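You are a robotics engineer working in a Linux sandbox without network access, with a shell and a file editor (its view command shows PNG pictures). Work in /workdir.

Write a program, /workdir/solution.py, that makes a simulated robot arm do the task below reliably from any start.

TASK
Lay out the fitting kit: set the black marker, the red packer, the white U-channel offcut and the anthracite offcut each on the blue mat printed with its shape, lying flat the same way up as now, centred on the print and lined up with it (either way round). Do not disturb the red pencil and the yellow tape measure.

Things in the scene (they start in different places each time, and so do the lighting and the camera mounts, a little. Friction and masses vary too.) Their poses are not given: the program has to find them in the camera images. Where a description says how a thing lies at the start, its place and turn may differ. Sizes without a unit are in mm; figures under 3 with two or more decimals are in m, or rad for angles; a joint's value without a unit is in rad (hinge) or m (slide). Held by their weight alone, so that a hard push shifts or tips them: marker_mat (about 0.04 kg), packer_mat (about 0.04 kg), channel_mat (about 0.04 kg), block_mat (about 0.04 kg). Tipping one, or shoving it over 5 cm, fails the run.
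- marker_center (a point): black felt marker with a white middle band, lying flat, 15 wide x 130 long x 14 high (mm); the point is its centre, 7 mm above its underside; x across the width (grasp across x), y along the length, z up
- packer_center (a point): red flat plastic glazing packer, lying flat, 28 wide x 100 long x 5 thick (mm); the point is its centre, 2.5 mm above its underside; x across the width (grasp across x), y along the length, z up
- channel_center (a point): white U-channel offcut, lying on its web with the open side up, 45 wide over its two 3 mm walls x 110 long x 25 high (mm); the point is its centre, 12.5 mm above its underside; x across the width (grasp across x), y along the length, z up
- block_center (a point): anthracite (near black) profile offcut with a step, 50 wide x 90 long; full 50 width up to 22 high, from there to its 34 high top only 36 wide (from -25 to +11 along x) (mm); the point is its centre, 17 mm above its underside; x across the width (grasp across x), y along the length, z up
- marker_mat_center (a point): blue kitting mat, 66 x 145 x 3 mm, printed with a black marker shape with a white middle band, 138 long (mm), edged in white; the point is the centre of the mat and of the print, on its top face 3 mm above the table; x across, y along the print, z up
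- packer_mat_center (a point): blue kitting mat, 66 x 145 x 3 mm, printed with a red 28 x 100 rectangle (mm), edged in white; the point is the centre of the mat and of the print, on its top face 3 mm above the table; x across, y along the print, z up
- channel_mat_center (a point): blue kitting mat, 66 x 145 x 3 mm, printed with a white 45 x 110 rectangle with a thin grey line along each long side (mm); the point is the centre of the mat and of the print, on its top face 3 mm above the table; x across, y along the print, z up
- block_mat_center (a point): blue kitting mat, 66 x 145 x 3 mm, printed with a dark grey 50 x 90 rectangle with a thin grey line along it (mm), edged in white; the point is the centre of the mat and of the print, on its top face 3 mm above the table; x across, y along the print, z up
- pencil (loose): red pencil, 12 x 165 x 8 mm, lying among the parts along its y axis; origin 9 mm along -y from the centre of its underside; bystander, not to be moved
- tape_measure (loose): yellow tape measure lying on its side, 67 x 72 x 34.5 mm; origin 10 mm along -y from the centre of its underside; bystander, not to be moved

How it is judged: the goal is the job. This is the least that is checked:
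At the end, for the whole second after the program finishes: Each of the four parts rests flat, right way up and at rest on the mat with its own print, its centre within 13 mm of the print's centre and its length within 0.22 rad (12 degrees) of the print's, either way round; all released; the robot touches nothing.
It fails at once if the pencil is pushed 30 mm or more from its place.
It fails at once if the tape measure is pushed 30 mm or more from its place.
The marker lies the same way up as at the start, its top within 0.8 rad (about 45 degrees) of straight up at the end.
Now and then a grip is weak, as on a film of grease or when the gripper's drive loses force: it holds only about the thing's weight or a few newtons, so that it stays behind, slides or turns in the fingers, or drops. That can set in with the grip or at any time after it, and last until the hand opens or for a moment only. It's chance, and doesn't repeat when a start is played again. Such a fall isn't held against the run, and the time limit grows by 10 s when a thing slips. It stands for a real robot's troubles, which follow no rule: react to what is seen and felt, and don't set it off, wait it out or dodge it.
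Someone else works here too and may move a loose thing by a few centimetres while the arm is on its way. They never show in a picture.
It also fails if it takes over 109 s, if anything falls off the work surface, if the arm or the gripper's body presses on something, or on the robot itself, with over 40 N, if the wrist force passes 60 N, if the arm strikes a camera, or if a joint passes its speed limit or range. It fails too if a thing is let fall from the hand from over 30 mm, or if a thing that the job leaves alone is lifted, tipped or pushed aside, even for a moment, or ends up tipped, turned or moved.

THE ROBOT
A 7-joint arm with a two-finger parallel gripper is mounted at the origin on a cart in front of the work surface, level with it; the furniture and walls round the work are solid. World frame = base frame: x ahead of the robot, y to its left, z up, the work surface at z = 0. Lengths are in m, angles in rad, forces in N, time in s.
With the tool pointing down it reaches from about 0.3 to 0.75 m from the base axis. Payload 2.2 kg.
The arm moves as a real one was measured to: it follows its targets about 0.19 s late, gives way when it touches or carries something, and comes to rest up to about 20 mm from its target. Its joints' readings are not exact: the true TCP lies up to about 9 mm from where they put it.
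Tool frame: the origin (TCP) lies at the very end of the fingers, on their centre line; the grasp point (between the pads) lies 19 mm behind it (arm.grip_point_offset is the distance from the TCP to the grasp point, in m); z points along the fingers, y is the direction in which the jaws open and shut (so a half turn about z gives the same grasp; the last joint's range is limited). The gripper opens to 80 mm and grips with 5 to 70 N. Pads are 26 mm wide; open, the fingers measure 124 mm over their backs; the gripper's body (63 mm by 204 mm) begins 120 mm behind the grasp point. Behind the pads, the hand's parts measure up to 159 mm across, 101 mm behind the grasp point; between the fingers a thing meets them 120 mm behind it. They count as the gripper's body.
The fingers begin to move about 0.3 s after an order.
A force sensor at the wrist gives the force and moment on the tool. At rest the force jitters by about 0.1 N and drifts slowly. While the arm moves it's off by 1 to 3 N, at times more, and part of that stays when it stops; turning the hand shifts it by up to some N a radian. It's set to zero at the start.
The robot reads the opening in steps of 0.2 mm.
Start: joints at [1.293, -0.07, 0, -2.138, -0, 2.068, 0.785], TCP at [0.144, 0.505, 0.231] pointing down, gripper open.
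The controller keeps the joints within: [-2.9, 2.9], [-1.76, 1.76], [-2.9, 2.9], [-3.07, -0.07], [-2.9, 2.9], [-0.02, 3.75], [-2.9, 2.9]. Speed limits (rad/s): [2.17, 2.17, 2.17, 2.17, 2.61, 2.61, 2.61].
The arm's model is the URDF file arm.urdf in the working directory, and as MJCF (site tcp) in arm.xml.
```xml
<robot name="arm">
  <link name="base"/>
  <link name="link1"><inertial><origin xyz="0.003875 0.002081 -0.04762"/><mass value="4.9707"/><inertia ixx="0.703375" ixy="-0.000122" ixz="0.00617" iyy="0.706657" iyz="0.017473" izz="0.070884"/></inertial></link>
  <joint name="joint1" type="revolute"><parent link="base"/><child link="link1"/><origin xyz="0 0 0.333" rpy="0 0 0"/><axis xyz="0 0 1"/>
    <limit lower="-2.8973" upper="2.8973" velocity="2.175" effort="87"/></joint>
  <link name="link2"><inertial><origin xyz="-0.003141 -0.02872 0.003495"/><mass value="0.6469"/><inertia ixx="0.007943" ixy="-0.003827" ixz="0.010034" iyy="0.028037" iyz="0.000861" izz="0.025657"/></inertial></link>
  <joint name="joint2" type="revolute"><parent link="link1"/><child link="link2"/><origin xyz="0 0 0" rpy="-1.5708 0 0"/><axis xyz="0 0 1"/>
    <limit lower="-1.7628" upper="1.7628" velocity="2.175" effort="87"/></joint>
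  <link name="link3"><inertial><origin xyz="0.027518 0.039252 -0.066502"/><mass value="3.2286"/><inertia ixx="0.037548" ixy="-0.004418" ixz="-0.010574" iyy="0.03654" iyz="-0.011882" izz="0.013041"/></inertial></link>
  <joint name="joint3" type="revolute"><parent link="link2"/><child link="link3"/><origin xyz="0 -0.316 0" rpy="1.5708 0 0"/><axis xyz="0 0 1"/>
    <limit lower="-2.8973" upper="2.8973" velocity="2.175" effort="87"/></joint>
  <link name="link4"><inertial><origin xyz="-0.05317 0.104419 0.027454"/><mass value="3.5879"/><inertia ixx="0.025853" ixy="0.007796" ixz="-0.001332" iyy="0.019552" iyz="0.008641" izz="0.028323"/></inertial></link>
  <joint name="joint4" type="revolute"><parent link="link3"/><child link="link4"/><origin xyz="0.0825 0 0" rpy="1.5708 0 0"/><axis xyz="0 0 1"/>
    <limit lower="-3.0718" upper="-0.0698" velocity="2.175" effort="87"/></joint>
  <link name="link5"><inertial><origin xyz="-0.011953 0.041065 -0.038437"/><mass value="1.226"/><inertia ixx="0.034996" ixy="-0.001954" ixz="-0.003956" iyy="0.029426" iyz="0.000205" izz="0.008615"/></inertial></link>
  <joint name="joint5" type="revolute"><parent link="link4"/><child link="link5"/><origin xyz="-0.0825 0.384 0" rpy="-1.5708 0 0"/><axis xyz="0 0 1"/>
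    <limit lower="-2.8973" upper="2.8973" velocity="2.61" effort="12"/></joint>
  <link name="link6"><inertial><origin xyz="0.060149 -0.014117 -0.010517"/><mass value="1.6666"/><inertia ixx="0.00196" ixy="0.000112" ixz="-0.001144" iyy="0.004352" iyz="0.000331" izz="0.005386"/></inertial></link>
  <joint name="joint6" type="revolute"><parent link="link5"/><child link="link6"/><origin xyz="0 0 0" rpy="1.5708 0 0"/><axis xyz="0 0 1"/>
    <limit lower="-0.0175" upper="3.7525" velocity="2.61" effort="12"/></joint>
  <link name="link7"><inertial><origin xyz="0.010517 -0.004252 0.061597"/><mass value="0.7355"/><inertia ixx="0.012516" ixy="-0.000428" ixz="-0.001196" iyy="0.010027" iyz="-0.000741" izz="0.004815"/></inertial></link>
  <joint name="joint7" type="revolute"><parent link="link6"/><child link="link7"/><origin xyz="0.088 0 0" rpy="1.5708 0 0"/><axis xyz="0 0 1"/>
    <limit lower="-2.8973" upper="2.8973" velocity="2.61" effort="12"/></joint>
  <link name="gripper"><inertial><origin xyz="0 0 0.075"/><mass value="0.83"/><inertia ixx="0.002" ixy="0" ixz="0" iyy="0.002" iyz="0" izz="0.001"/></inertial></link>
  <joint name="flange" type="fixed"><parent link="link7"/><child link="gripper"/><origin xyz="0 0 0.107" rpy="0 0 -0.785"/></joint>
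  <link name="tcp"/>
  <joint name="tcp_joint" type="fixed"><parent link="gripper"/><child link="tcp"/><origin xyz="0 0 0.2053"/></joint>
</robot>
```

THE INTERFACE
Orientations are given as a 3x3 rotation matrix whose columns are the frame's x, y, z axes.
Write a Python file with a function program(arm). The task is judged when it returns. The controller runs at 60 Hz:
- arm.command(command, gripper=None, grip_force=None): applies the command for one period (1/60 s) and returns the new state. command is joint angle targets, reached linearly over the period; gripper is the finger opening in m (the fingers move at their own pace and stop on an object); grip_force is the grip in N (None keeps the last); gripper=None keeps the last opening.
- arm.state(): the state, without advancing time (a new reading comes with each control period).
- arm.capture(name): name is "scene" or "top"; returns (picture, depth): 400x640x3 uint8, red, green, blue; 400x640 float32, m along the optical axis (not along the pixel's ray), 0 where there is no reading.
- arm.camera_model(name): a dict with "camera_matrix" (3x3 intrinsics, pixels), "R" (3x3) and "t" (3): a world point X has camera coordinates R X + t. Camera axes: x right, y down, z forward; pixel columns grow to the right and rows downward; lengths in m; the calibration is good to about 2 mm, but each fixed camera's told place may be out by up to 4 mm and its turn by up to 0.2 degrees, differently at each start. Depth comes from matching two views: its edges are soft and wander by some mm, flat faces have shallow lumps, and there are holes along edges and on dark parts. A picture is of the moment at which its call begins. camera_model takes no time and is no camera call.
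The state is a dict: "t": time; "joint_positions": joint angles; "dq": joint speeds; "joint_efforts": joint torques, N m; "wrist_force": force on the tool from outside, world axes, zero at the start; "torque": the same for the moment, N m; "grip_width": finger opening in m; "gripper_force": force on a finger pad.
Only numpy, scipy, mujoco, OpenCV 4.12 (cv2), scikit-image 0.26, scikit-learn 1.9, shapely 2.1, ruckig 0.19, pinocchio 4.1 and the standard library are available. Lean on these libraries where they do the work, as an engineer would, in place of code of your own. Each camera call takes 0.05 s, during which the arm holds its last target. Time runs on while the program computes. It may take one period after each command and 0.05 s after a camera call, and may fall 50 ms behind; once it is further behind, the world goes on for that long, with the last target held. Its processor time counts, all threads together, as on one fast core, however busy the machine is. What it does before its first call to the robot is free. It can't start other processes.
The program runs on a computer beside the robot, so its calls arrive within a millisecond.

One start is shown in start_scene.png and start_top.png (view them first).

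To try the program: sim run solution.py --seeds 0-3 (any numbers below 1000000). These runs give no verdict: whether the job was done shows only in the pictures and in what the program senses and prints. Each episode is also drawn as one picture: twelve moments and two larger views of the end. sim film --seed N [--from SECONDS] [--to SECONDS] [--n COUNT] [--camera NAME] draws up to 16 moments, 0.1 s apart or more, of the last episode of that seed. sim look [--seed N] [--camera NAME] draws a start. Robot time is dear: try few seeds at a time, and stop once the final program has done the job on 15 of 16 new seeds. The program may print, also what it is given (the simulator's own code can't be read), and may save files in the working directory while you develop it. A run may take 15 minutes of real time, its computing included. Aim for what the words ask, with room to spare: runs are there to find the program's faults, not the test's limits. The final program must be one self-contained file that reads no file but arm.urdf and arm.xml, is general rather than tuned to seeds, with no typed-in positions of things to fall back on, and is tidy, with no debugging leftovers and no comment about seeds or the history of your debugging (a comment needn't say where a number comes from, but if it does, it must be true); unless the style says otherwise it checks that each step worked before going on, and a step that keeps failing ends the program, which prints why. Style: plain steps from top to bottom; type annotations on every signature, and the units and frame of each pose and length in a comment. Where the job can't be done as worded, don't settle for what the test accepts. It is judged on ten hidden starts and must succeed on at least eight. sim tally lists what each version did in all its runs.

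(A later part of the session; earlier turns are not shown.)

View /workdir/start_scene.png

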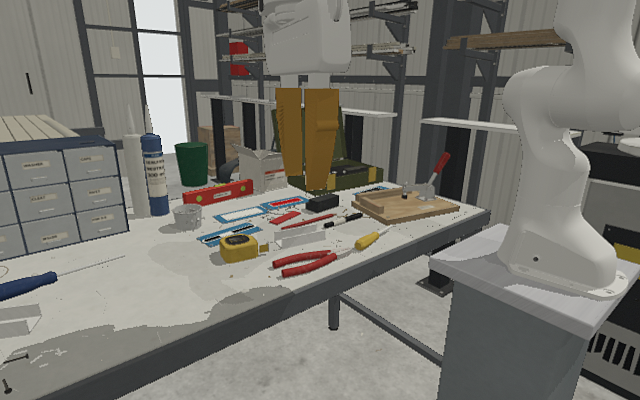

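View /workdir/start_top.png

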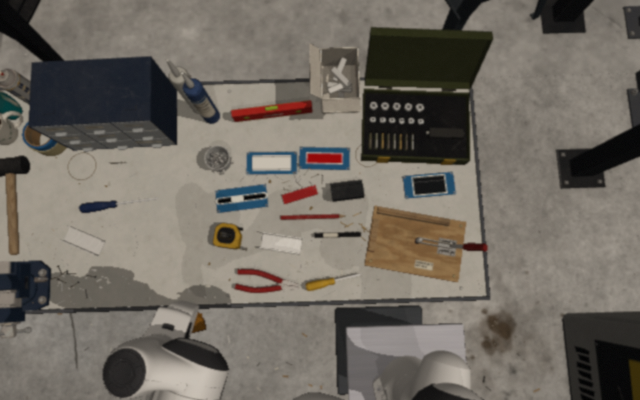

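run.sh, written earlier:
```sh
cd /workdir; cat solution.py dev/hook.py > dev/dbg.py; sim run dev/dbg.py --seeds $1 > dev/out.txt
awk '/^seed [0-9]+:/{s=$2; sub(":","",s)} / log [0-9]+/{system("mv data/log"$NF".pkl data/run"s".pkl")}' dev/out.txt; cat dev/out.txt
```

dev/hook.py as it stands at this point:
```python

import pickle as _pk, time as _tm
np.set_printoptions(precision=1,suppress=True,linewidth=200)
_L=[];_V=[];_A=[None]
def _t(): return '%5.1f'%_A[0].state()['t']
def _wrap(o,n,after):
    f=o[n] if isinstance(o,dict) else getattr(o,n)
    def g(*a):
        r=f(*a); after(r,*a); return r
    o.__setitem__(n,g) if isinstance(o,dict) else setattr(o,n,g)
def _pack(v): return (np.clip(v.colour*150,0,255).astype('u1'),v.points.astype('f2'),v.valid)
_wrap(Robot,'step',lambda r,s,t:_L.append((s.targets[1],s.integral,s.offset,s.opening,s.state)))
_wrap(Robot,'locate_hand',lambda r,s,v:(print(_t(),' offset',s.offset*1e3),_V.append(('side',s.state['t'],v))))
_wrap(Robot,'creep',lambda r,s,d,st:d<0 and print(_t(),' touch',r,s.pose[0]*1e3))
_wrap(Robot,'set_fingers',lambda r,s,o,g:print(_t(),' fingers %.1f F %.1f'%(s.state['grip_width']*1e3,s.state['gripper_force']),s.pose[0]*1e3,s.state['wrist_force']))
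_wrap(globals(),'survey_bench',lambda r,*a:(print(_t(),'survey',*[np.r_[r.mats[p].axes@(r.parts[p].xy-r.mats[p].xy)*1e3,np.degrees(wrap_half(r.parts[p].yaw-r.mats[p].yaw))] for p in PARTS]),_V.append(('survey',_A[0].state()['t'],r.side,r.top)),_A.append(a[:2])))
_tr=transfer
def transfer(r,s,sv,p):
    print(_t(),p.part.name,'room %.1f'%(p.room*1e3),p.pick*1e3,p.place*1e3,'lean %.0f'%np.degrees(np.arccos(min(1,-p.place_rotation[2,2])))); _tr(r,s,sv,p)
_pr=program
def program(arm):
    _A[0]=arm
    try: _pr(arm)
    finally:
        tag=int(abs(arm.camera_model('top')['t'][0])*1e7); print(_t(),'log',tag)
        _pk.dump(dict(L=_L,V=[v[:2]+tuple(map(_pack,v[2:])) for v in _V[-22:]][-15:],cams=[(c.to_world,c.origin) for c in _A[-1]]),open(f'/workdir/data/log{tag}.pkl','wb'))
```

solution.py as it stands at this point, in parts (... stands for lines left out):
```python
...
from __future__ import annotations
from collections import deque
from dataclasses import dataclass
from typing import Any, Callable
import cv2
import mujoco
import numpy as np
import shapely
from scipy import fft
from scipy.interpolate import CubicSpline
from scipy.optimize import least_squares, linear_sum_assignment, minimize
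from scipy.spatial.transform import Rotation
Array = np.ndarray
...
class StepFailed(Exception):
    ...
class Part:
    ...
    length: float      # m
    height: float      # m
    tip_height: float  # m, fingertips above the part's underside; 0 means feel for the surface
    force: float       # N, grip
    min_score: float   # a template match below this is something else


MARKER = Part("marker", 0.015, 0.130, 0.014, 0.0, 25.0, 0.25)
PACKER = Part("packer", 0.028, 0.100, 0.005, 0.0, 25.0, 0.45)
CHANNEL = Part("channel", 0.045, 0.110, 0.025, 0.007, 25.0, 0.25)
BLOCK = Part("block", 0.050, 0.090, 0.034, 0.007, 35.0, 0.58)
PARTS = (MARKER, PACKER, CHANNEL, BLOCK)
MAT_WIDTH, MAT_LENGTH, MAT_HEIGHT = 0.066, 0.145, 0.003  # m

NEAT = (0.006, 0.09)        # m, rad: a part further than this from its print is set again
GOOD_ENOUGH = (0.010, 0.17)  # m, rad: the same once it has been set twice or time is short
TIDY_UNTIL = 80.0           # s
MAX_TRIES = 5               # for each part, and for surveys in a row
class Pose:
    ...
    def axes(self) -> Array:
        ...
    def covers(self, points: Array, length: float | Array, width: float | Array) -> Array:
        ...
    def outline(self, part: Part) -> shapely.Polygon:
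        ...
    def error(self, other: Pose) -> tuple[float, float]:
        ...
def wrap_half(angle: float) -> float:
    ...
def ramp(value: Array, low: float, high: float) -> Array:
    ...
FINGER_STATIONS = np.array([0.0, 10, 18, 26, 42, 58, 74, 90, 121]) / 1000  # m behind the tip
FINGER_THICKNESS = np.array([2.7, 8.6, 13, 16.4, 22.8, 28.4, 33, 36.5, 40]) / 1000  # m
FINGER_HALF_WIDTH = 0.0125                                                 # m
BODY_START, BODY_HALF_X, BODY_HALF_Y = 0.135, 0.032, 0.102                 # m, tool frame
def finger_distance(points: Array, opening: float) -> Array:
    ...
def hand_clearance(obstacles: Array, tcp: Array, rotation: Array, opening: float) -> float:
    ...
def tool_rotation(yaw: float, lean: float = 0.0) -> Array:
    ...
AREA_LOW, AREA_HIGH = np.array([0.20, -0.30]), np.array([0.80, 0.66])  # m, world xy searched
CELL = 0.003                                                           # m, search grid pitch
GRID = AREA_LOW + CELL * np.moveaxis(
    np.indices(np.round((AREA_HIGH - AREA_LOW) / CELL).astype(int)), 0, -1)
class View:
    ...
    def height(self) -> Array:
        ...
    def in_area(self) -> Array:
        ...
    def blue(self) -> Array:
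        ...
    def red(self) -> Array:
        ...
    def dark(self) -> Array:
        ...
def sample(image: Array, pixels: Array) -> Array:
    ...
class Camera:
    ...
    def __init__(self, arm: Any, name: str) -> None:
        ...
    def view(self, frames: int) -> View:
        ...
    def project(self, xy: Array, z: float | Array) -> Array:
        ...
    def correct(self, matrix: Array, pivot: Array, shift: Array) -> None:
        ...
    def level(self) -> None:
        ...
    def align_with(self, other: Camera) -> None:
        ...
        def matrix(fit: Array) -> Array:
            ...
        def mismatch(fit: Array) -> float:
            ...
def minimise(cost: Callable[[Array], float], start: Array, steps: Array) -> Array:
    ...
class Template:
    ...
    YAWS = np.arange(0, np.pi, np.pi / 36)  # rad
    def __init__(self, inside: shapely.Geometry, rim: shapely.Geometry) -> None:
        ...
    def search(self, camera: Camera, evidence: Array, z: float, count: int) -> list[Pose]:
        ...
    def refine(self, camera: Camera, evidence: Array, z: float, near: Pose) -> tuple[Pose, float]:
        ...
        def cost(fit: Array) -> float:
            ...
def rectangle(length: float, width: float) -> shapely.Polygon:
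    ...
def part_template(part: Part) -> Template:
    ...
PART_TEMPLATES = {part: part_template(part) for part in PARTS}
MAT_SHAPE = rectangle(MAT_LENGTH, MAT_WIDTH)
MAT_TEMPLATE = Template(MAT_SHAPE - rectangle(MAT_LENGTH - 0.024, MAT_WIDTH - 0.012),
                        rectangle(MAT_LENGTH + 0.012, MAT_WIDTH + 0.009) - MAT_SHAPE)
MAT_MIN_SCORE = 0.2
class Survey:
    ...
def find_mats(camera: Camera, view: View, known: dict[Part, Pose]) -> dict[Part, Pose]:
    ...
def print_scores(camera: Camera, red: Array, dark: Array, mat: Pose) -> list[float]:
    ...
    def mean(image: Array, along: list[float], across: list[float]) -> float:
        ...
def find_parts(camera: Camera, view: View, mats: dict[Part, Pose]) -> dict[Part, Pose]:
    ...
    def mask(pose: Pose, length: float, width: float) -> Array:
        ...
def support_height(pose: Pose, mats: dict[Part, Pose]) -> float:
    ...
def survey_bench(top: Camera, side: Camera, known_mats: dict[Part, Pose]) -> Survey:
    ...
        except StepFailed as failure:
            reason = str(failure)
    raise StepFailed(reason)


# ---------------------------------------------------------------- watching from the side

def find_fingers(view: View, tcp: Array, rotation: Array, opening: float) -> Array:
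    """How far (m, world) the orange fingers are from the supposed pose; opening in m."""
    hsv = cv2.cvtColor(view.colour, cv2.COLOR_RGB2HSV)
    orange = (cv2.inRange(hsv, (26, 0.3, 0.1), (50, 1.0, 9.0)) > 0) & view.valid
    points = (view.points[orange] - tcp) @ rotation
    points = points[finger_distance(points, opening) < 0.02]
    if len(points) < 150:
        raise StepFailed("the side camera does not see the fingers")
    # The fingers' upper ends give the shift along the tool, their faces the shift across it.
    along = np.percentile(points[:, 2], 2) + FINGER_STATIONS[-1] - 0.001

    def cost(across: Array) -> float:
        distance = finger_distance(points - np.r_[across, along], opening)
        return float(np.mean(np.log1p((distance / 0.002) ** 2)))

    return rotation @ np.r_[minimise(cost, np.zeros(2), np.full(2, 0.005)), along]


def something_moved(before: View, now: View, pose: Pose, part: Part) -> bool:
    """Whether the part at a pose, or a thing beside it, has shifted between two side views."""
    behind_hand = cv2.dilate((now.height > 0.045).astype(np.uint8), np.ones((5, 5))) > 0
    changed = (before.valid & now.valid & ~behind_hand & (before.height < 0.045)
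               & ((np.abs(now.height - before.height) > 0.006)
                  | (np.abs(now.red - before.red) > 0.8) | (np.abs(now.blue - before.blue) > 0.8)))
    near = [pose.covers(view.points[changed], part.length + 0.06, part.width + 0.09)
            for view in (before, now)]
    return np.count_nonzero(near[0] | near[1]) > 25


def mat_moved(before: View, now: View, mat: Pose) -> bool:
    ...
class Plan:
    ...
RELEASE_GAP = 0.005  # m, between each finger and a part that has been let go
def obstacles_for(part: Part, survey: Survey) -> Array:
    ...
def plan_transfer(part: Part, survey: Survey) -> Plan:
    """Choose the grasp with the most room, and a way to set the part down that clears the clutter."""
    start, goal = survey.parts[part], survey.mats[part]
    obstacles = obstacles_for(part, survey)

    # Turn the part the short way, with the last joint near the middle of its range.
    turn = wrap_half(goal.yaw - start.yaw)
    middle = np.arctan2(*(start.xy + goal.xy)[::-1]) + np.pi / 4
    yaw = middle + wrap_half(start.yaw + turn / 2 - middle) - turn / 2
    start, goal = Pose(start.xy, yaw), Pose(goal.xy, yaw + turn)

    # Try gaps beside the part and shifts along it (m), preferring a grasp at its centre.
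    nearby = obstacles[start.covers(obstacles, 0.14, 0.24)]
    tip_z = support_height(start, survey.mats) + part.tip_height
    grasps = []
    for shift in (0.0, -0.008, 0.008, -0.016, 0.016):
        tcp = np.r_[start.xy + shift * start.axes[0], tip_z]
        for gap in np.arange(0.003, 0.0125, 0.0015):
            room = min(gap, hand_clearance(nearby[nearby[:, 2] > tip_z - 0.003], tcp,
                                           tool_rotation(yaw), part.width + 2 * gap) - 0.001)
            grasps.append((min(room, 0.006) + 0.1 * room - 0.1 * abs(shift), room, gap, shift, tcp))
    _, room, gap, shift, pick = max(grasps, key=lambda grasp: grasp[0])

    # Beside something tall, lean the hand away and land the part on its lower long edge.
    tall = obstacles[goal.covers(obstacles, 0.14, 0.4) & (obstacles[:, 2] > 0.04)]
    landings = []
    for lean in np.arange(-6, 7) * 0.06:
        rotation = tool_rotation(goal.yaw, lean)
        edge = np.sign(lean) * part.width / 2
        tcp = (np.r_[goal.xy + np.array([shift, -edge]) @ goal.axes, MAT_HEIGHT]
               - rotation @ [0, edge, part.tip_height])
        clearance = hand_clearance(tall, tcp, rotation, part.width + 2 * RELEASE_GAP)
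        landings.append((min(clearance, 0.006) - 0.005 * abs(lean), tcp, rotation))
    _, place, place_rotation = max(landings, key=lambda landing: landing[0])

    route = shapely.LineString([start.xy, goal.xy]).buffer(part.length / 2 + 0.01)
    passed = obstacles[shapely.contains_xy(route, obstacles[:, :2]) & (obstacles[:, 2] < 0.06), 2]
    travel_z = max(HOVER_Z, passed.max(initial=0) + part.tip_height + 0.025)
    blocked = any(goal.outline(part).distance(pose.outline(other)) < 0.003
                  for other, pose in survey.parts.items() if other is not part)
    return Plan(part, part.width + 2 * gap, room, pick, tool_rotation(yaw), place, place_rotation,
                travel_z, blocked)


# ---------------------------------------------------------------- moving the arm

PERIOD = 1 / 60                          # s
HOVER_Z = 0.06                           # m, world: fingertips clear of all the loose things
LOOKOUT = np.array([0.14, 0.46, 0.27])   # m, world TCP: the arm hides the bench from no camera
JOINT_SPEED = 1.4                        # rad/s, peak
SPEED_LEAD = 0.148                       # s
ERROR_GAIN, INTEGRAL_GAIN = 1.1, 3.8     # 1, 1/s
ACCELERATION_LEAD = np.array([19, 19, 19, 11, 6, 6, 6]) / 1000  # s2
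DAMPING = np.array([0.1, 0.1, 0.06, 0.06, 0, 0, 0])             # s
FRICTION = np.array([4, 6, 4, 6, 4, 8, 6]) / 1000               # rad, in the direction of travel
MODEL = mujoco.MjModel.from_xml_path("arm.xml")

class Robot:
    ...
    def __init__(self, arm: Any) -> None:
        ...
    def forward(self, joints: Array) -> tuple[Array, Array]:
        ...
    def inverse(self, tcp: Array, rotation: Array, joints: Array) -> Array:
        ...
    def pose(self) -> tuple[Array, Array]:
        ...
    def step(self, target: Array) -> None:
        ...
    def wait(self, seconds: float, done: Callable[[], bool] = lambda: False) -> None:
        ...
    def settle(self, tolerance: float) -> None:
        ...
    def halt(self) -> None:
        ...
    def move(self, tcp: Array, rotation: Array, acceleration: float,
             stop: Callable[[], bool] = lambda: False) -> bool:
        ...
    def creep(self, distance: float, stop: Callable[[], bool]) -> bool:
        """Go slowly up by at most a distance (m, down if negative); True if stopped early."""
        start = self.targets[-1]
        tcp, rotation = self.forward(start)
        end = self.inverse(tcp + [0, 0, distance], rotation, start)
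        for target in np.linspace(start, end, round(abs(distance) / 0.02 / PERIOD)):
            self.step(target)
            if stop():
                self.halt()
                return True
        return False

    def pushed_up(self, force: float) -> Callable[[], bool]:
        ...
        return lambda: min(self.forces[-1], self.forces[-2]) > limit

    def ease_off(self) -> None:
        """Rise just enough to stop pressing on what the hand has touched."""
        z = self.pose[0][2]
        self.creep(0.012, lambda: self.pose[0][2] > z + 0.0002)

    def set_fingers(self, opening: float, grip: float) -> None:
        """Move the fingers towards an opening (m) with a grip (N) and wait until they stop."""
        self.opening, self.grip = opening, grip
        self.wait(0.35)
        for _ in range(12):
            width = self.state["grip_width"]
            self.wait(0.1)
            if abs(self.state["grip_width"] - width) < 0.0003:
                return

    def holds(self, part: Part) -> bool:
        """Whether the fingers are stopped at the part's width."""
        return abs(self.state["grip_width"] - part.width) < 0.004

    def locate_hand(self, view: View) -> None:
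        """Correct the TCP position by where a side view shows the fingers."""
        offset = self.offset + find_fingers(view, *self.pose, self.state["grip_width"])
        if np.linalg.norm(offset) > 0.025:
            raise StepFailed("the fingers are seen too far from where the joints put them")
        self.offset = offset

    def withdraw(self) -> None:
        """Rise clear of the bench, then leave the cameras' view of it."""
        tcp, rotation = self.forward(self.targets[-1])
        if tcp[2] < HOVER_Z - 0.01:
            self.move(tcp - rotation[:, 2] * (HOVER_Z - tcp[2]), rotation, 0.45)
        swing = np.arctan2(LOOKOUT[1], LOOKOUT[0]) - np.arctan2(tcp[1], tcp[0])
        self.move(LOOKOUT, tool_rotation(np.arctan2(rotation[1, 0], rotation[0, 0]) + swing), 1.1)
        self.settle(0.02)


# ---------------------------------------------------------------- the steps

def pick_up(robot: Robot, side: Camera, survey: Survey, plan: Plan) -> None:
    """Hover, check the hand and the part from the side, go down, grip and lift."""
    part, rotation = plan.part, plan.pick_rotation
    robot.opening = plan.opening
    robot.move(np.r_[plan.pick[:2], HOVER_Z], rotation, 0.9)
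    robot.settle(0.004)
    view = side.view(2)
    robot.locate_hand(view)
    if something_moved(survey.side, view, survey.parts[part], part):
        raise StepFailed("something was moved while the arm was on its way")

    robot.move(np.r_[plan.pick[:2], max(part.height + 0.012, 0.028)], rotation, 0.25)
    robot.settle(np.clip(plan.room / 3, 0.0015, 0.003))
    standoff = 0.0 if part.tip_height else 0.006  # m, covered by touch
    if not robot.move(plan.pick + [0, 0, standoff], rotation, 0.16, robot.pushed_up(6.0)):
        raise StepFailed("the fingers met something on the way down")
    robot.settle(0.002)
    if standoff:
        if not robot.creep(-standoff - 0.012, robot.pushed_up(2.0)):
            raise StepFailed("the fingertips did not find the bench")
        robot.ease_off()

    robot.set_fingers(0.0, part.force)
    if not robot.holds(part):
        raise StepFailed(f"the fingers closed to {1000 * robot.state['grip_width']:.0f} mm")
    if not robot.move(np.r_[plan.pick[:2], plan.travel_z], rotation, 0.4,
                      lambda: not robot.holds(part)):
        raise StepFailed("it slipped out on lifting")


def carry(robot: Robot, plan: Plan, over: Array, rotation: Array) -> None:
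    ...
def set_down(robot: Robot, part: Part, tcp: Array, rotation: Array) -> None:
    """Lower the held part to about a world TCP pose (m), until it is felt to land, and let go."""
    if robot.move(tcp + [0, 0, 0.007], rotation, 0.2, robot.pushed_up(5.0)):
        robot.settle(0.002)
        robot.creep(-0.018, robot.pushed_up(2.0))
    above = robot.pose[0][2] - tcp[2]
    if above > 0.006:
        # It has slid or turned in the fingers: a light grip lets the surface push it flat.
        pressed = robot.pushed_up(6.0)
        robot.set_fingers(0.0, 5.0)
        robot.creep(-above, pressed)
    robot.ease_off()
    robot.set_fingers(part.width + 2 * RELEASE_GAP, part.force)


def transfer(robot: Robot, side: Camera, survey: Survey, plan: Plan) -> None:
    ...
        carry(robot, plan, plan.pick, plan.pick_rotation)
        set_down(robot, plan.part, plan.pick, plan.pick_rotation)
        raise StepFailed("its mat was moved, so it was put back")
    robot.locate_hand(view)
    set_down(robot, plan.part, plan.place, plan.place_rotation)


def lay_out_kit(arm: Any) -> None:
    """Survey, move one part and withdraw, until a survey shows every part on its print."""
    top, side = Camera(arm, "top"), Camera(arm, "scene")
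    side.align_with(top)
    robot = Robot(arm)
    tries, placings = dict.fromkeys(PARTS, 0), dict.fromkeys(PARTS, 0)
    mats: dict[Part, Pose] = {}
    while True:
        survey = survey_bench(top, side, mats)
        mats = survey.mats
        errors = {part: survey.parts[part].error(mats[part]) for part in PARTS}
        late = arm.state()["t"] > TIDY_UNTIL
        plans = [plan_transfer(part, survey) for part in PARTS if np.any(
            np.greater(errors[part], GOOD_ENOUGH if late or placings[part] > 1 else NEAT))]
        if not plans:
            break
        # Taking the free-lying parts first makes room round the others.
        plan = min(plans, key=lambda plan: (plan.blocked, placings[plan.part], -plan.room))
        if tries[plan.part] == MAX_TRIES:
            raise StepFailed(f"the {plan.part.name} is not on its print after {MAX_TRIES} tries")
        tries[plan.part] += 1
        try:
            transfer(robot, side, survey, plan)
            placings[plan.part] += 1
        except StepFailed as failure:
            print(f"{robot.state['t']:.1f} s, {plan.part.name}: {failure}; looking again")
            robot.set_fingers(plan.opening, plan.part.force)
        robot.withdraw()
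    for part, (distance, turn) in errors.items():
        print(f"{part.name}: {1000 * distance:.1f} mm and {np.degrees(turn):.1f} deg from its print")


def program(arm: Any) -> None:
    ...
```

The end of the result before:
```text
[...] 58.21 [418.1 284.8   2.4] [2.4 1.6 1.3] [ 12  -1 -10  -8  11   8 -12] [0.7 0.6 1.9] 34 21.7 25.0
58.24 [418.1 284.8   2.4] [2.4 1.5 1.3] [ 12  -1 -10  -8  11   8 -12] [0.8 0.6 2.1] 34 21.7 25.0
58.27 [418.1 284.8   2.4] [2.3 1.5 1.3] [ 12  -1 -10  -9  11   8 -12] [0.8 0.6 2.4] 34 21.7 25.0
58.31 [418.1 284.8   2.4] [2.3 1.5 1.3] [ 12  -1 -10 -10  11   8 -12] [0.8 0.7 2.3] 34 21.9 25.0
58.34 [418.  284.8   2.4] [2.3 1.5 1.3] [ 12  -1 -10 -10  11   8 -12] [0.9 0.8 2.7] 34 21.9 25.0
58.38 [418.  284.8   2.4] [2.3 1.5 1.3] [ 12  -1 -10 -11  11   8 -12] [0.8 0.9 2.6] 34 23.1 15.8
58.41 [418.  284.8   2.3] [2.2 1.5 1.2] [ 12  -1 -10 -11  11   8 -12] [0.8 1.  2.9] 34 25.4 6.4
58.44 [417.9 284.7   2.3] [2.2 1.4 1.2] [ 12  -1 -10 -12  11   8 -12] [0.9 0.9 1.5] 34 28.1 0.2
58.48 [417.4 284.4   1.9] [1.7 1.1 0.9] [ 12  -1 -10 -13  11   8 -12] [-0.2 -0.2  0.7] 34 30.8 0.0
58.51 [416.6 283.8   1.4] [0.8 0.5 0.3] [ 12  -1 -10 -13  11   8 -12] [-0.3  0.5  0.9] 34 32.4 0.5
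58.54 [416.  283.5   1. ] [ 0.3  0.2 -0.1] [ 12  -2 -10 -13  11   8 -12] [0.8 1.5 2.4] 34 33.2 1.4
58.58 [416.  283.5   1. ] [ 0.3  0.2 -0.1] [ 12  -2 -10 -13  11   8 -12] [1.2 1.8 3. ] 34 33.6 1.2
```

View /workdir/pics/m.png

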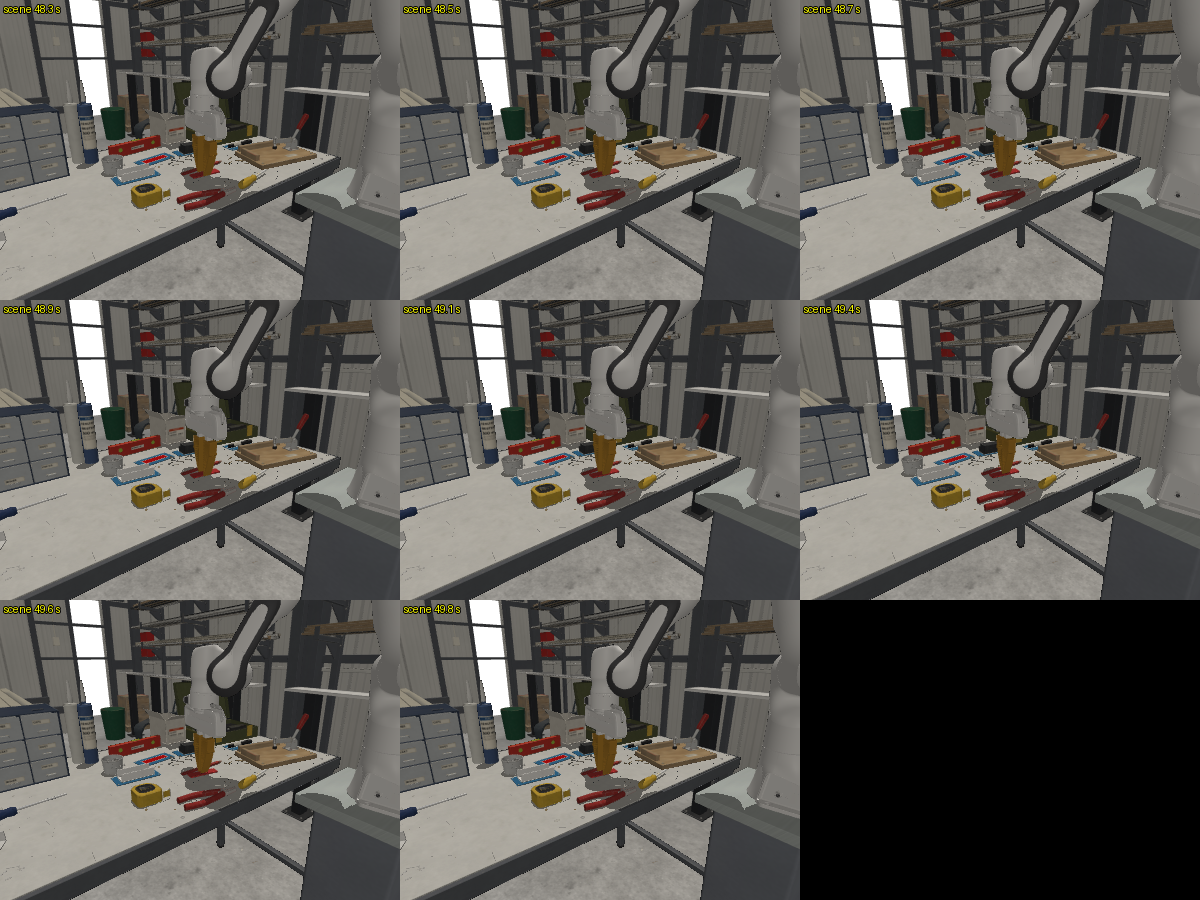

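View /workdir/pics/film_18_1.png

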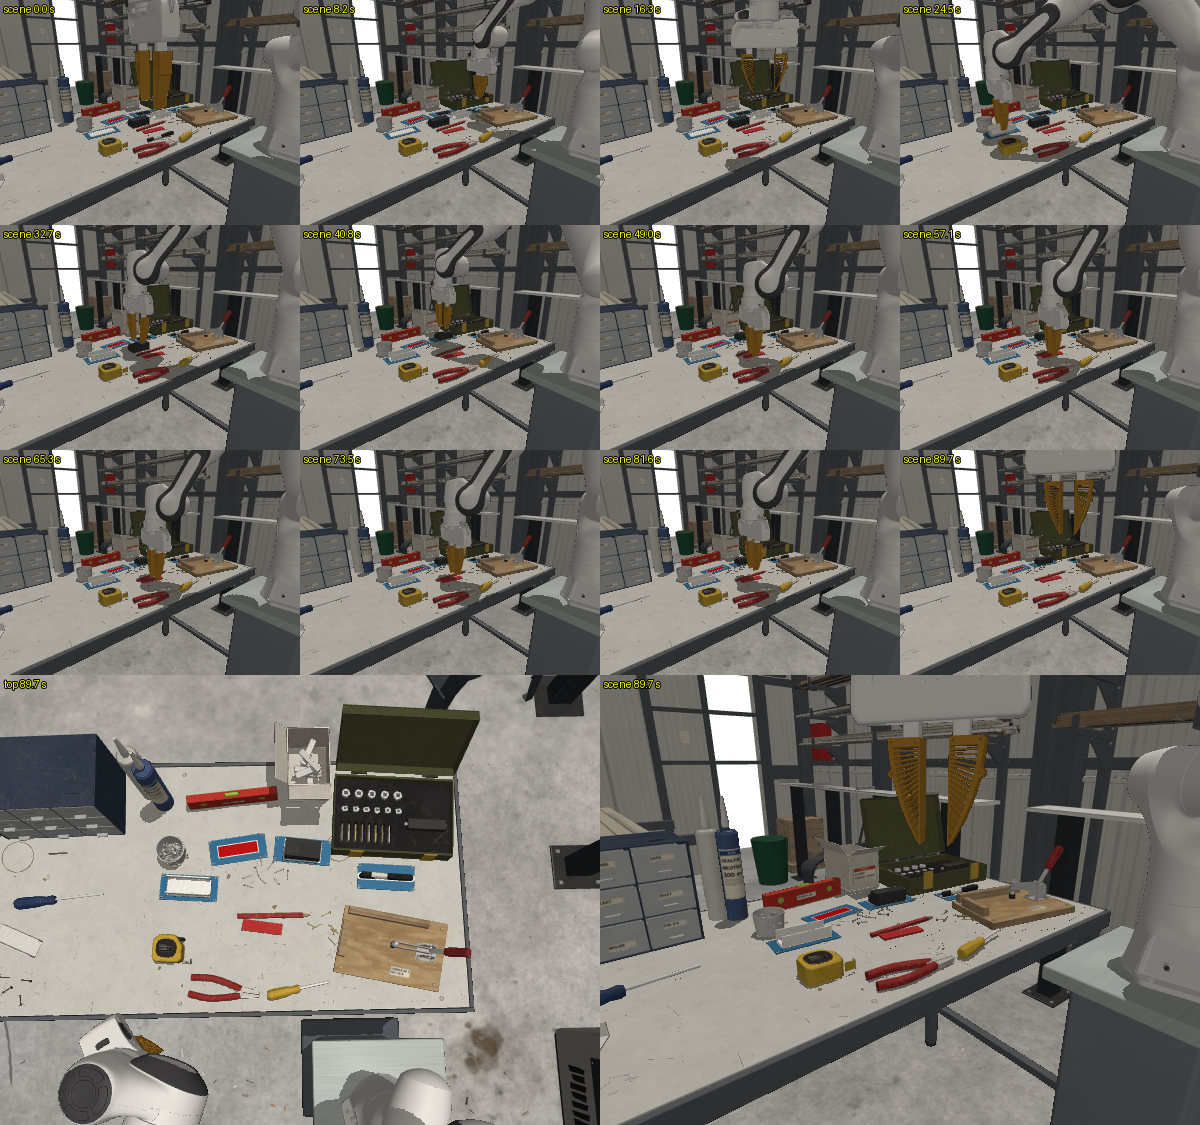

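```bash
cd /workdir; python3 - <<'E'
s=open('solution.py').read()
def rep(a,b):
    global s
    assert s.count(a)==1,a
    s=s.replace(a,b)
def span(a,b,new):
    global s
    i=s.index(a); j=s.index(b,i); s=s[:i]+new+s[j:]
rep("0.014, 0.0, 25.0","0.014, 0.0, 18.0"); rep("0.005, 0.0, 25.0","0.005, 0.0, 14.0")
span("def find_fingers","    points = (view.points[orange]",'''def find_fingers(view: View, tcp: Array, rotation: Array, opening: float) -> Array:
    """How far (m, world) the orange fingers are from the supposed pose; opening in m."""
    orange = view.orange & view.valid & (view.height > 0.04)
''')
rep('''    @property
    def dark(''','''    @property
    def orange(self) -> Array:
        hsv = cv2.cvtColor(self.colour, cv2.COLOR_RGB2HSV)
        return cv2.inRange(hsv, (26, 0.3, 0.1), (50, 1.0, 9.0)) > 0

    @property
    def dark(''')
rep("    behind_hand = cv2.dilate((now.height > 0.045).astype(np.uint8), np.ones((5, 5))) > 0\n","    hand = now.orange | (now.height > 0.045)\n    behind_hand = cv2.dilate(hand.astype(np.uint8), np.ones((7, 7))) > 0\n")
rep("for shift in (0.0, -0.008, 0.008, -0.016, 0.016):","for shift in np.linspace(-0.3, 0.3, 9) * part.length:")
span("    route = shapely","    blocked =",'''    # Carry low, so that a part that slips has little way to fall.
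    route = shapely.union_all([
        Pose(start.xy + share * (goal.xy - start.xy), yaw + share * turn).outline(part)
        for share in np.linspace(0, 1, 5)]).convex_hull.buffer(0.025)
    passed = obstacles[shapely.contains_xy(route, obstacles[:, :2]) & (obstacles[:, 2] < 0.06), 2]
    travel_z = passed.max(initial=0.02) + 0.02 + part.tip_height
''')
rep("        for target in np.linspace(start, end, round(abs(distance) / 0.02 / PERIOD)):\n            self.step(target)\n",
"        speeds = ramp(np.arange(0, abs(distance) / CREEP_SPEED + 0.1, PERIOD), 0, 0.2)\n        for share in np.cumsum(speeds) / speeds.sum():\n            self.step(start + share * (end - start))\n")
rep("SPEED_LEAD = ","CREEP_SPEED = 0.015                      # m/s, while feeling for a surface\nSPEED_LEAD = ")
rep('''Go slowly up by at most a distance (m, down if negative); True''','''Go slowly down by at most a distance (m); True''')
rep("self.inverse(tcp + [0, 0, distance]","self.inverse(tcp - [0, 0, distance]"); rep("abs(distance) / CREEP","distance / CREEP")
span("        z = self.pose[0][2]\n","\n    def set_fingers",'''        tcp, rotation = self.forward(self.targets[-1])
        self.move(tcp + [0, 0, 0.001], rotation, 0.1)
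''')
span("    def holds(","    def locate_hand",'''    @property
    def holding(self) -> bool:
        """Whether the closing fingers have stopped on something."""
        return self.opening == 0 and self.state["grip_width"] > 0.002

    @property
    def firm(self) -> bool:
        """Whether the pads press with a fair share of the ordered grip."""
        return self.state["gripper_force"] > 0.5 * self.grip

''')
span("def pick_up(","def lay_out_kit",'''def reach(robot: Robot, side: Camera, survey: Survey, plan: Plan) -> None:
    """Bring the open fingers down round the part, checking from the side on the way."""
    part, rotation = plan.part, plan.pick_rotation

    def check(view: View) -> None:
        if something_moved(survey.side, view, survey.parts[part], part):
            raise StepFailed("something was moved while the arm was on its way")

    robot.opening = plan.opening
    robot.move(np.r_[plan.pick[:2], HOVER_Z], rotation, 0.9)
    robot.settle(0.004)
    view = side.view(2)
    check(view)
    robot.locate_hand(view)
    robot.move(np.r_[plan.pick[:2], max(part.height + 0.012, 0.028)], rotation, 0.25)
    robot.settle(np.clip(plan.room / 3, 0.0015, 0.003))
    check(side.view(2))

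    standoff = 0.0 if part.tip_height else 0.006  # m, covered by touch
    if not robot.move(plan.pick + [0, 0, standoff], rotation, 0.16, robot.pushed_up(5.0)):
        raise StepFailed("the fingers met something on the way down")
    robot.settle(0.002)
    if standoff:
        if not robot.creep(standoff + 0.012, robot.pushed_up(2.0)):
            raise StepFailed("the fingertips did not find the bench")
        robot.ease_off()


def grip(robot: Robot, plan: Plan) -> None:
    """Close on the part, taking a fresh grip if the pads feel weak."""
    for _ in range(2):
        robot.set_fingers(0.0, plan.part.force)
        width = robot.state["grip_width"]  # m; the fingertips flex, so this reads a little low
        if not -0.009 < width - plan.part.width < 0.004:
            raise StepFailed(f"the fingers closed to {1000 * width:.0f} mm")
        if robot.firm:
            return
        print(f"{robot.state['t']:.1f} s, {plan.part.name}: the grip is weak; opening again")
        robot.set_fingers(plan.opening, plan.part.force)
    raise StepFailed("the grip stays weak")


def lift(robot: Robot, plan: Plan) -> None:
    """Raise the part to the carrying height and check that it came along."""
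    robot.move(np.r_[plan.pick[:2], plan.travel_z], plan.pick_rotation, 0.3)
    if not robot.holding:
        raise StepFailed("it slipped out on lifting")
    if not robot.firm:
        raise StepFailed("the grip went weak on lifting")


def carry(robot: Robot, plan: Plan, over: Array, rotation: Array) -> None:
    """Take the held part to above a world TCP pose (m)."""
    robot.move(np.r_[over[:2], plan.travel_z], rotation, 0.7)
    robot.settle(0.004)


def set_down(robot: Robot, plan: Plan, tcp: Array, rotation: Array) -> None:
    """Lower the held part to about a world TCP pose (m), until it is felt to land, and let go."""
    if robot.move(tcp + [0, 0, 0.006], rotation, 0.2, robot.pushed_up(4.0)):
        robot.settle(0.002)
        robot.creep(0.018, robot.pushed_up(2.0))
    above = robot.pose[0][2] - tcp[2]
    if above > 0.006:
        # It has slid or turned in the fingers: a light grip lets the surface push it flat.
        pressed = robot.pushed_up(6.0)
        robot.set_fingers(0.0, 5.0)
        robot.creep(above, pressed)
    robot.ease_off()
    robot.set_fingers(min(plan.part.width + 2 * RELEASE_GAP, plan.opening), plan.part.force)


def transfer(robot: Robot, side: Camera, survey: Survey, plan: Plan) -> None:
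    """Move one part to its mat."""
    reach(robot, side, survey, plan)
    grip(robot, plan)
    lift(robot, plan)
    carry(robot, plan, plan.place, plan.place_rotation)
    if not robot.holding:
        raise StepFailed("it slipped out on the way")
    view = side.view(2)
    if mat_moved(survey.side, view, survey.mats[plan.part]):
        raise StepFailed("its mat was moved")
    robot.locate_hand(view)
    set_down(robot, plan, plan.place, plan.place_rotation)


def empty_hand(robot: Robot, plan: Plan) -> None:
    """After a failed step, put a lifted part back where it lay and open the fingers."""
    if robot.holding and robot.pose[0][2] > plan.pick[2] + 0.02:
        carry(robot, plan, plan.pick, plan.pick_rotation)
        set_down(robot, plan, plan.pick, plan.pick_rotation)
    elif robot.opening == 0:
        robot.set_fingers(plan.opening, plan.part.force)


''')
rep("looking again\")\n            robot.set_fingers(plan.opening, plan.part.force)","looking again\")\n            empty_hand(robot, plan)")
rep('''    if robot.move(tcp + [0, 0, 0.006], rotation, 0.2, robot.pushed_up(4.0)):
        robot.settle''','''    landed = robot.pushed_up(4.0)
    if robot.move(tcp + [0, 0, 0.006], rotation, 0.2, lambda: landed() or not robot.holding):
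        robot.settle''')
rep("    if above > 0.006:","    if robot.holding and above > 0.006:")
open('solution.py','w').write(s)
h=open('dev/hook.py').read().replace("d<0 and ","")
h=h.replace("_tr=transfer","""_cn=np.count_nonzero
def _spy(n):
    f=globals()[n]
    def g(*a):
        c=[]; np.count_nonzero=lambda x,*k,**kw:(c.append(_cn(x,*k,**kw)),c[-1])[1]
        r=f(*a); np.count_nonzero=_cn; print(_t(),'',n,c[-1]) if c[-1]>4 else 0; return r
    globals()[n]=g
_spy('something_moved');_spy('mat_moved')
_tr=transfer""")
open('dev/hook.py','w').write(h)
E
bash dev/run.sh 1-4
```

```text
seed 1: ran (61.18 s, 0.72 s of it while the program computed)
  peaks (forces smoothed over 0.04 s; joint_speed as a share of its limit): {'wrist_N': 4.91, 'joint_speed': 0.62}
  printed:
      0.9 survey [319.3 235.3   0.6] [-29.5 225.2 -16.1] [-331.5  -24.6    4.9] [ 99.6 126.5   5.3]
      0.9 marker room 12.0 [335.8 302.6   0. ] [547.8 -32.7   3. ] lean 0
      2.7  offset [-5.2  5.6 -1.6]
      5.4  touch True [336.9 303.8   1.1]
      6.4  fingers 11.5 F 18.0 [339.1 305.7   2.5] [-0.1  0.1  1.3]
      9.6  offset [-4.2  6.4 -3.1]
     11.5  touch True [548.2 -32.4   5. ]
     12.5  fingers 25.0 F 0.0 [549.  -32.5   5.7] [ 0.  -0.   0.2]
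     16.3 survey [-0.9 -0.2 -0.9] [-29.6 225.3 -16. ] [-331.6  -24.8    4.6] [ 99.6 126.6   5.2]
     16.3 channel room 12.0 [531.5 134.2   7. ] [528.9 466.8  10. ] lean 0
     18.5  something_moved 5
     18.5  offset [-4.8  7.4 -4.7]
     19.4  something_moved 11
     21.3  fingers 42.9 F 25.0 [530.8 133.9   6.8] [ 0.1 -0.1  0. ]
     24.3  offset [-7.6  7.5 -3.2]
     26.0  touch True [530.  467.1  13.1]
     27.0  fingers 55.0 F 0.0 [530.9 468.   14.3] [0.1 0.1 0.2]
     30.5 survey [-0.8 -0.2 -0.9] [-29.5 225.3 -16. ] [ 2.2 -4.  -1.5] [ 99.5 126.5   5.3]
     30.5 block room 10.5 [506.6 291.3   7. ] [620.2 177.2  10. ] lean 0
     32.5  offset [-5.4  6.6 -2.8]
     35.9  fingers 48.1 F 34.9 [506.7 291.3   7. ] [-0.2 -0.   0.4]
     38.2  offset [-5.7  7.5 -4. ]
     39.9  touch True [620.8 177.9   9.5]
     40.9  fingers 60.0 F 0.0 [622.1 178.2  11.4] [0.  0.  0.1]
     44.7 survey [-0.5  0.  -0.8] [-29.7 225.3 -16.2] [ 0.8 -3.7 -1.3] [ 2.5  0.4 -0.5]
     44.7 packer room 6.0 [408.5 280.3   0. ] [627.  342.7   3. ] lean 0
     46.7  offset [-5.6  5.6 -2. ]
     49.3  touch True [409.4 281.1   1.2]
     50.2  fingers 25.4 F 14.0 [412.4 283.1   3.1] [0.3 0.  0.8]
     53.0  offset [-6.7  7.5 -5. ]
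     54.5  touch True [628.  343.2   5.4]
     55.5  fingers 38.0 F 0.0 [629.  343.8   6.1] [ 0.2  0.4 -0. ]
     59.7 survey [-0.2  0.2 -1. ] [-1.5 -2.8  0.2] [ 1.  -4.1 -1.3] [ 2.3  0.3 -0.4]
    marker: 0.2 mm and 1.0 deg from its print
    packer: 3.2 mm and 0.2 deg from its print
    channel: 4.2 mm and 1.3 deg from its print
    block: 2.4 mm and 0.4 deg from its print
     59.7 log 1963143
seed 2: ran (64.17 s, 0.85 s of it while the program computed)
  peaks (forces smoothed over 0.04 s; joint_speed as a share of its limit): {'wrist_N': 5.77, 'joint_speed': 0.62}; upsets: ['marker was moved 19 mm at 1.9 s']
  printed:
      0.9 survey [-275.7   89.1  -11.6] [118.4 104.2 -22.2] [ 17.7 222.9   2.4] [254.2   3.4  40.1]
      0.9 marker room 12.0 [388.7 184.3   0. ] [502.4 450.8   3. ] lean 0
      3.0  something_moved 197
    2.9 s, marker: something was moved while the arm was on its way; looking again
      5.2 survey [-283.7   71.9  -11.3] [118.4 104.2 -22.2] [ 16.5 222.6   2.8] [254.2   3.3  40.8]
      5.2 marker room 12.0 [405.1 174.8   0. ] [502.4 450.8   3. ] lean 0
      7.3  offset [ 0.8  4.  -2. ]
     10.0  touch True [406.4 175.1   0.6]
     11.0  fingers 11.5 F 18.0 [409.1 176.2   1.9] [ 0.  -0.5  1.7]
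     13.9  offset [-0.9  3.  -2.8]
     15.4  touch True [501.9 450.4   6.4]
     16.4  fingers 25.0 F 0.0 [503.5 451.8   7.4] [ 0.2 -0.   0.2]
     19.6 survey [-1.3 -1.5 -1.2] [118.4 104.2 -22.2] [ 16.9 222.5   1.8] [254.3   3.5  40.2]
     19.6 packer room 12.0 [520.3 292.6   0. ] [633.6 182.8   3. ] lean 0
     21.6  offset [-0.5  4.2 -1.9]
     24.1  touch True [519.7 292.6   2.5]
     25.1  fingers 25.6 F 14.0 [521.2 293.4   3.6] [ 0.2 -0.4  0.3]
     27.4  offset [-0.4  4.  -4.3]
     28.9  touch True [634.4 183.2   4.8]
     29.9  fingers 38.0 F 0.0 [635.6 183.5   5.6] [-0.1 -0.3 -0. ]
     33.9 survey [-0.8 -1.6 -1. ] [ 3.3 -2.7 -0.2] [ 17.4 222.8   2.4] [254.2   3.3  40.1]
     33.9 channel room 12.0 [389.3 341.6   7. ] [612.7 337.6  10. ] lean 0
     35.7  offset [ 1.3  2.5 -2.3]
     38.6  fingers 43.1 F 24.9 [389.4 341.9   6.9] [ 0.1 -0.1  0.5]
     41.2  offset [-1.1  3.  -4.4]
     42.5  touch True [612.6 337.3  15.9]
     43.5  fingers 55.0 F 0.0 [614.2 338.2  17.1] [-0.1 -0.   0.1]
     47.3 survey [-1.1 -1.4 -1.3] [ 3.3 -2.5 -0.1] [ 1.9 -4.8 -0.9] [254.4   3.4  40.5]
     47.3 block room 9.0 [503.5 120.7   7. ] [ 534.3 -131.8   14.4] lean 10
     49.5  something_moved 8
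     49.5  offset [ 2.3 -0.4 -3.3]
     52.4  fingers 47.3 F 35.0 [503.  120.7   7.1] [-0.3  0.3  0.5]
     55.5  offset [ 1.   4.8 -4. ]
     57.7  touch True [ 534.5 -130.9   13.4]
     58.7  fingers 60.0 F 0.0 [ 536.5 -131.4   14.4] [-0.1  0.   0.2]
     62.7 survey [-1.1 -1.6 -1.4] [ 2.7 -2.9  0.7] [ 1.6 -5.1 -0.6] [-0.9  0.6 -1.9]
    marker: 1.9 mm and 1.4 deg from its print
    packer: 3.9 mm and 0.7 deg from its print
    channel: 5.3 mm and 0.6 deg from its print
    block: 1.1 mm and 1.9 deg from its print
     62.7 log 2087240
seed 3: ran (64.47 s, 0.78 s of it while the program computed)
  peaks (forces smoothed over 0.04 s; joint_speed as a share of its limit): {'wrist_N': 4.51, 'joint_speed': 0.62}; upsets: ['marker was moved 25 mm at 1.8 s']
  printed:
      0.9 survey [-20.8 229.6   7.2] [-169.1  -15.   -10.5] [367.  145.6 -22.9] [-228.5   70.7   25.2]
      0.9 marker room 12.0 [395.2 168.1   0. ] [625.6 174.8   3.4] lean 3
      3.1  something_moved 116
    3.0 s, marker: something was moved while the arm was on its way; looking again
      5.3 survey [ -0.4 243.7   7.3] [-169.1  -15.   -10.5] [366.7 145.3 -22.7] [-228.6   70.6   25.1]
      5.4 marker room 12.0 [382.3 189.3   0. ] [625.6 174.8   3.4] lean 3
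      7.3  offset [-2.3 -2.6 -1.7]
      9.9  touch True [382.7 189.8   0.8]
     10.9  fingers 11.6 F 18.0 [383.6 190.3   1.3] [-0.1 -0.2  0.2]
     13.8  offset [-3.7 -0.3 -3.2]
     15.8  touch True [626.7 175.1   5.2]
     16.8  fingers 25.0 F 0.0 [627.8 175.5   6. ] [-0.2 -0.1 -0.3]
     20.4 survey [ 0.1 -2.2 -1.2] [-169.1  -15.   -10.5] [366.7 145.5 -22.3] [-228.4   70.7   25. ]
     20.4 channel room 12.0 [365.4 331.6   7. ] [541.  -21.7  10. ] lean 0
     22.3  offset [-3.5 -1.7 -0.3]
     25.2  fingers 43.1 F 25.0 [365.4 332.    6.9] [-0.2  0.2  0.2]
     28.4  offset [-0.6 -1.2 -3.4]
     30.6  touch True [540.9 -21.8   7.3]
     31.6  fingers 55.0 F 0.0 [542.3 -21.9   8.4] [ 0.   0.1 -0. ]
     35.3 survey [-0.3 -2.3 -1.2] [-169.1  -15.   -10.5] [-1.6 -2.6 -1.9] [-228.5   70.7   25.4]
     35.3 block room 12.0 [504.7 134.    7. ] [602.5 352.3  10. ] lean 0
     37.5  offset [-0.7 -1.2 -2.9]
     40.4  fingers 47.9 F 35.0 [504.6 134.    7.2] [-0.7 -0.3  0.8]
     43.2  offset [-4.4 -0.  -3.3]
     44.8  touch True [603.1 352.2  11.8]
     45.8  fingers 60.0 F 0.0 [604.9 353.2  13.6] [ 0.  -0.  -0.3]
     49.6 survey [ 0.2 -2.1 -1.2] [-169.1  -15.   -10.5] [-1.2 -3.  -1.6] [ 1.7 -0.2  0. ]
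     49.6 packer room 11.6 [506.1 282.3   0. ] [501.1 452.    3. ] lean 0
     51.7  offset [-3.5 -0.6 -2.3]
     54.2  touch True [505.8 282.5   2. ]
     55.2  fingers 25.6 F 14.0 [507.3 283.4   3.1] [-0.2 -0.2 -0.2]
     57.5  offset [-5.6 -0.7 -2. ]
     58.9  touch True [502.2 450.9   7.2]
     59.9  fingers 38.0 F 0.0 [503.5 452.3   8.2] [ 0.1  0.  -0.2]
     63.0 survey [-0.3 -2.3 -1.2] [-0.7 -2.7  0.6] [-1.1 -3.  -2.1] [ 1.7 -0.3 -0.1]
    marker: 2.4 mm and 1.2 deg from its print
    packer: 2.8 mm and 0.6 deg from its print
    channel: 3.2 mm and 2.1 deg from its print
    block: 1.7 mm and 0.1 deg from its print
     63.0 log 2021141
seed 4: ran (60.08 s, 0.69 s of it while the program computed)
  peaks (forces smoothed over 0.04 s; joint_speed as a share of its limit): {'wrist_N': 4.59, 'joint_speed': 0.62}
  printed:
      0.8 survey [-57.4 270.4  -9.7] [ 59.8 173.6   1.8] [220.  107.9  -9.4] [-314.9   -5.8  -13.6]
      0.9 marker room 12.0 [343.3 291.6   0. ] [611.9 356.7   3. ] lean 0
      2.7  offset [-6.1  2.3 -1.5]
      5.3  touch True [343.4 292.    1.3]
      6.3  fingers 11.6 F 18.0 [344.7 292.7   2. ] [-0.  -0.1  0.5]
      9.4  offset [-8.6  2.6 -3.7]
     10.8  touch True [612.4 356.8   5.4]
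     11.8  fingers 25.0 F 0.0 [613.8 357.6   6.6] [0.1 0.1 0.2]
     15.8 survey [ 1.3 -2.  -0.7] [ 59.9 173.6   1.7] [220.9 107.8  -9.3] [-314.8   -5.8  -13.4]
     15.8 packer room 12.0 [515.  289.5   0. ] [680.4 210.6   6.3] lean 14
     17.9  offset [-7.8  2.9 -3.8]
     20.6  touch True [514.8 290.1   0.5]
     21.6  fingers 25.6 F 14.0 [516.7 291.1   1.9] [-0.2 -0.   0.3]
     24.1  offset [-9.   2.4 -2.9]
     25.6  touch True [679.9 210.3  10.2]
     26.6  fingers 38.0 F 0.0 [681.8 210.9  11.5] [0.2 0.2 0.1]
     30.3 survey [ 0.9 -2.1 -0.7] [ 0.4 -3.7 -2.2] [220.4 107.7  -9.4] [-314.9   -5.8  -13.4]
     30.3 channel room 12.0 [394.6 183.8   7. ] [530.6 -20.3  10. ] lean 0
     32.3  offset [-6.9  2.9 -2.2]
     35.2  fingers 43.2 F 24.9 [394.6 184.    6.8] [ 0.   0.1 -0.1]
     38.1  offset [-5.8  3.9 -4.1]
     40.1  touch True [530.4 -20.1   8.8]
     41.1  fingers 55.0 F 0.0 [531.4 -20.1   9.8] [ 0.3 -0.2 -0. ]
     44.8 survey [ 1.3 -2.  -0.7] [ 0.2 -4.4 -0.8] [ 0.9 -1.1  0.9] [-314.9   -5.7  -13.4]
     44.8 block room 12.0 [527.4 163.3   7. ] [509.8 477.8  10. ] lean 0
     47.0  something_moved 8
     47.0  offset [-7.5  4.1 -3.5]
     47.8  something_moved 14
     49.9  fingers 47.9 F 34.9 [526.5 162.7   6.7] [0.  0.  0.5]
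     52.6  offset [-8.3  2.6 -3.7]
     54.1  touch True [510.8 477.8  11.1]
     55.1  fingers 60.0 F 0.0 [512.3 479.2  12.9] [ 0.2 -0.  -0.1]
     58.6 survey [ 0.8 -2.1 -0.6] [ 0.1 -3.6 -0.9] [ 0.8 -0.9  0.4] [ 3.  -2.   0.7]
    marker: 2.2 mm and 0.6 deg from its print
    packer: 3.6 mm and 0.9 deg from its print
    channel: 1.2 mm and 0.4 deg from its print
    block: 3.6 mm and 0.7 deg from its print
     58.6 log 2221112
seed 1 drawn, picture: /workdir/pics/film_22_1.png
seed 2 drawn, picture: /workdir/pics/film_22_2.png
seed 3 drawn, picture: /workdir/pics/film_22_3.png
seed 4 drawn, picture: /workdir/pics/film_22_4.png
4 run
```

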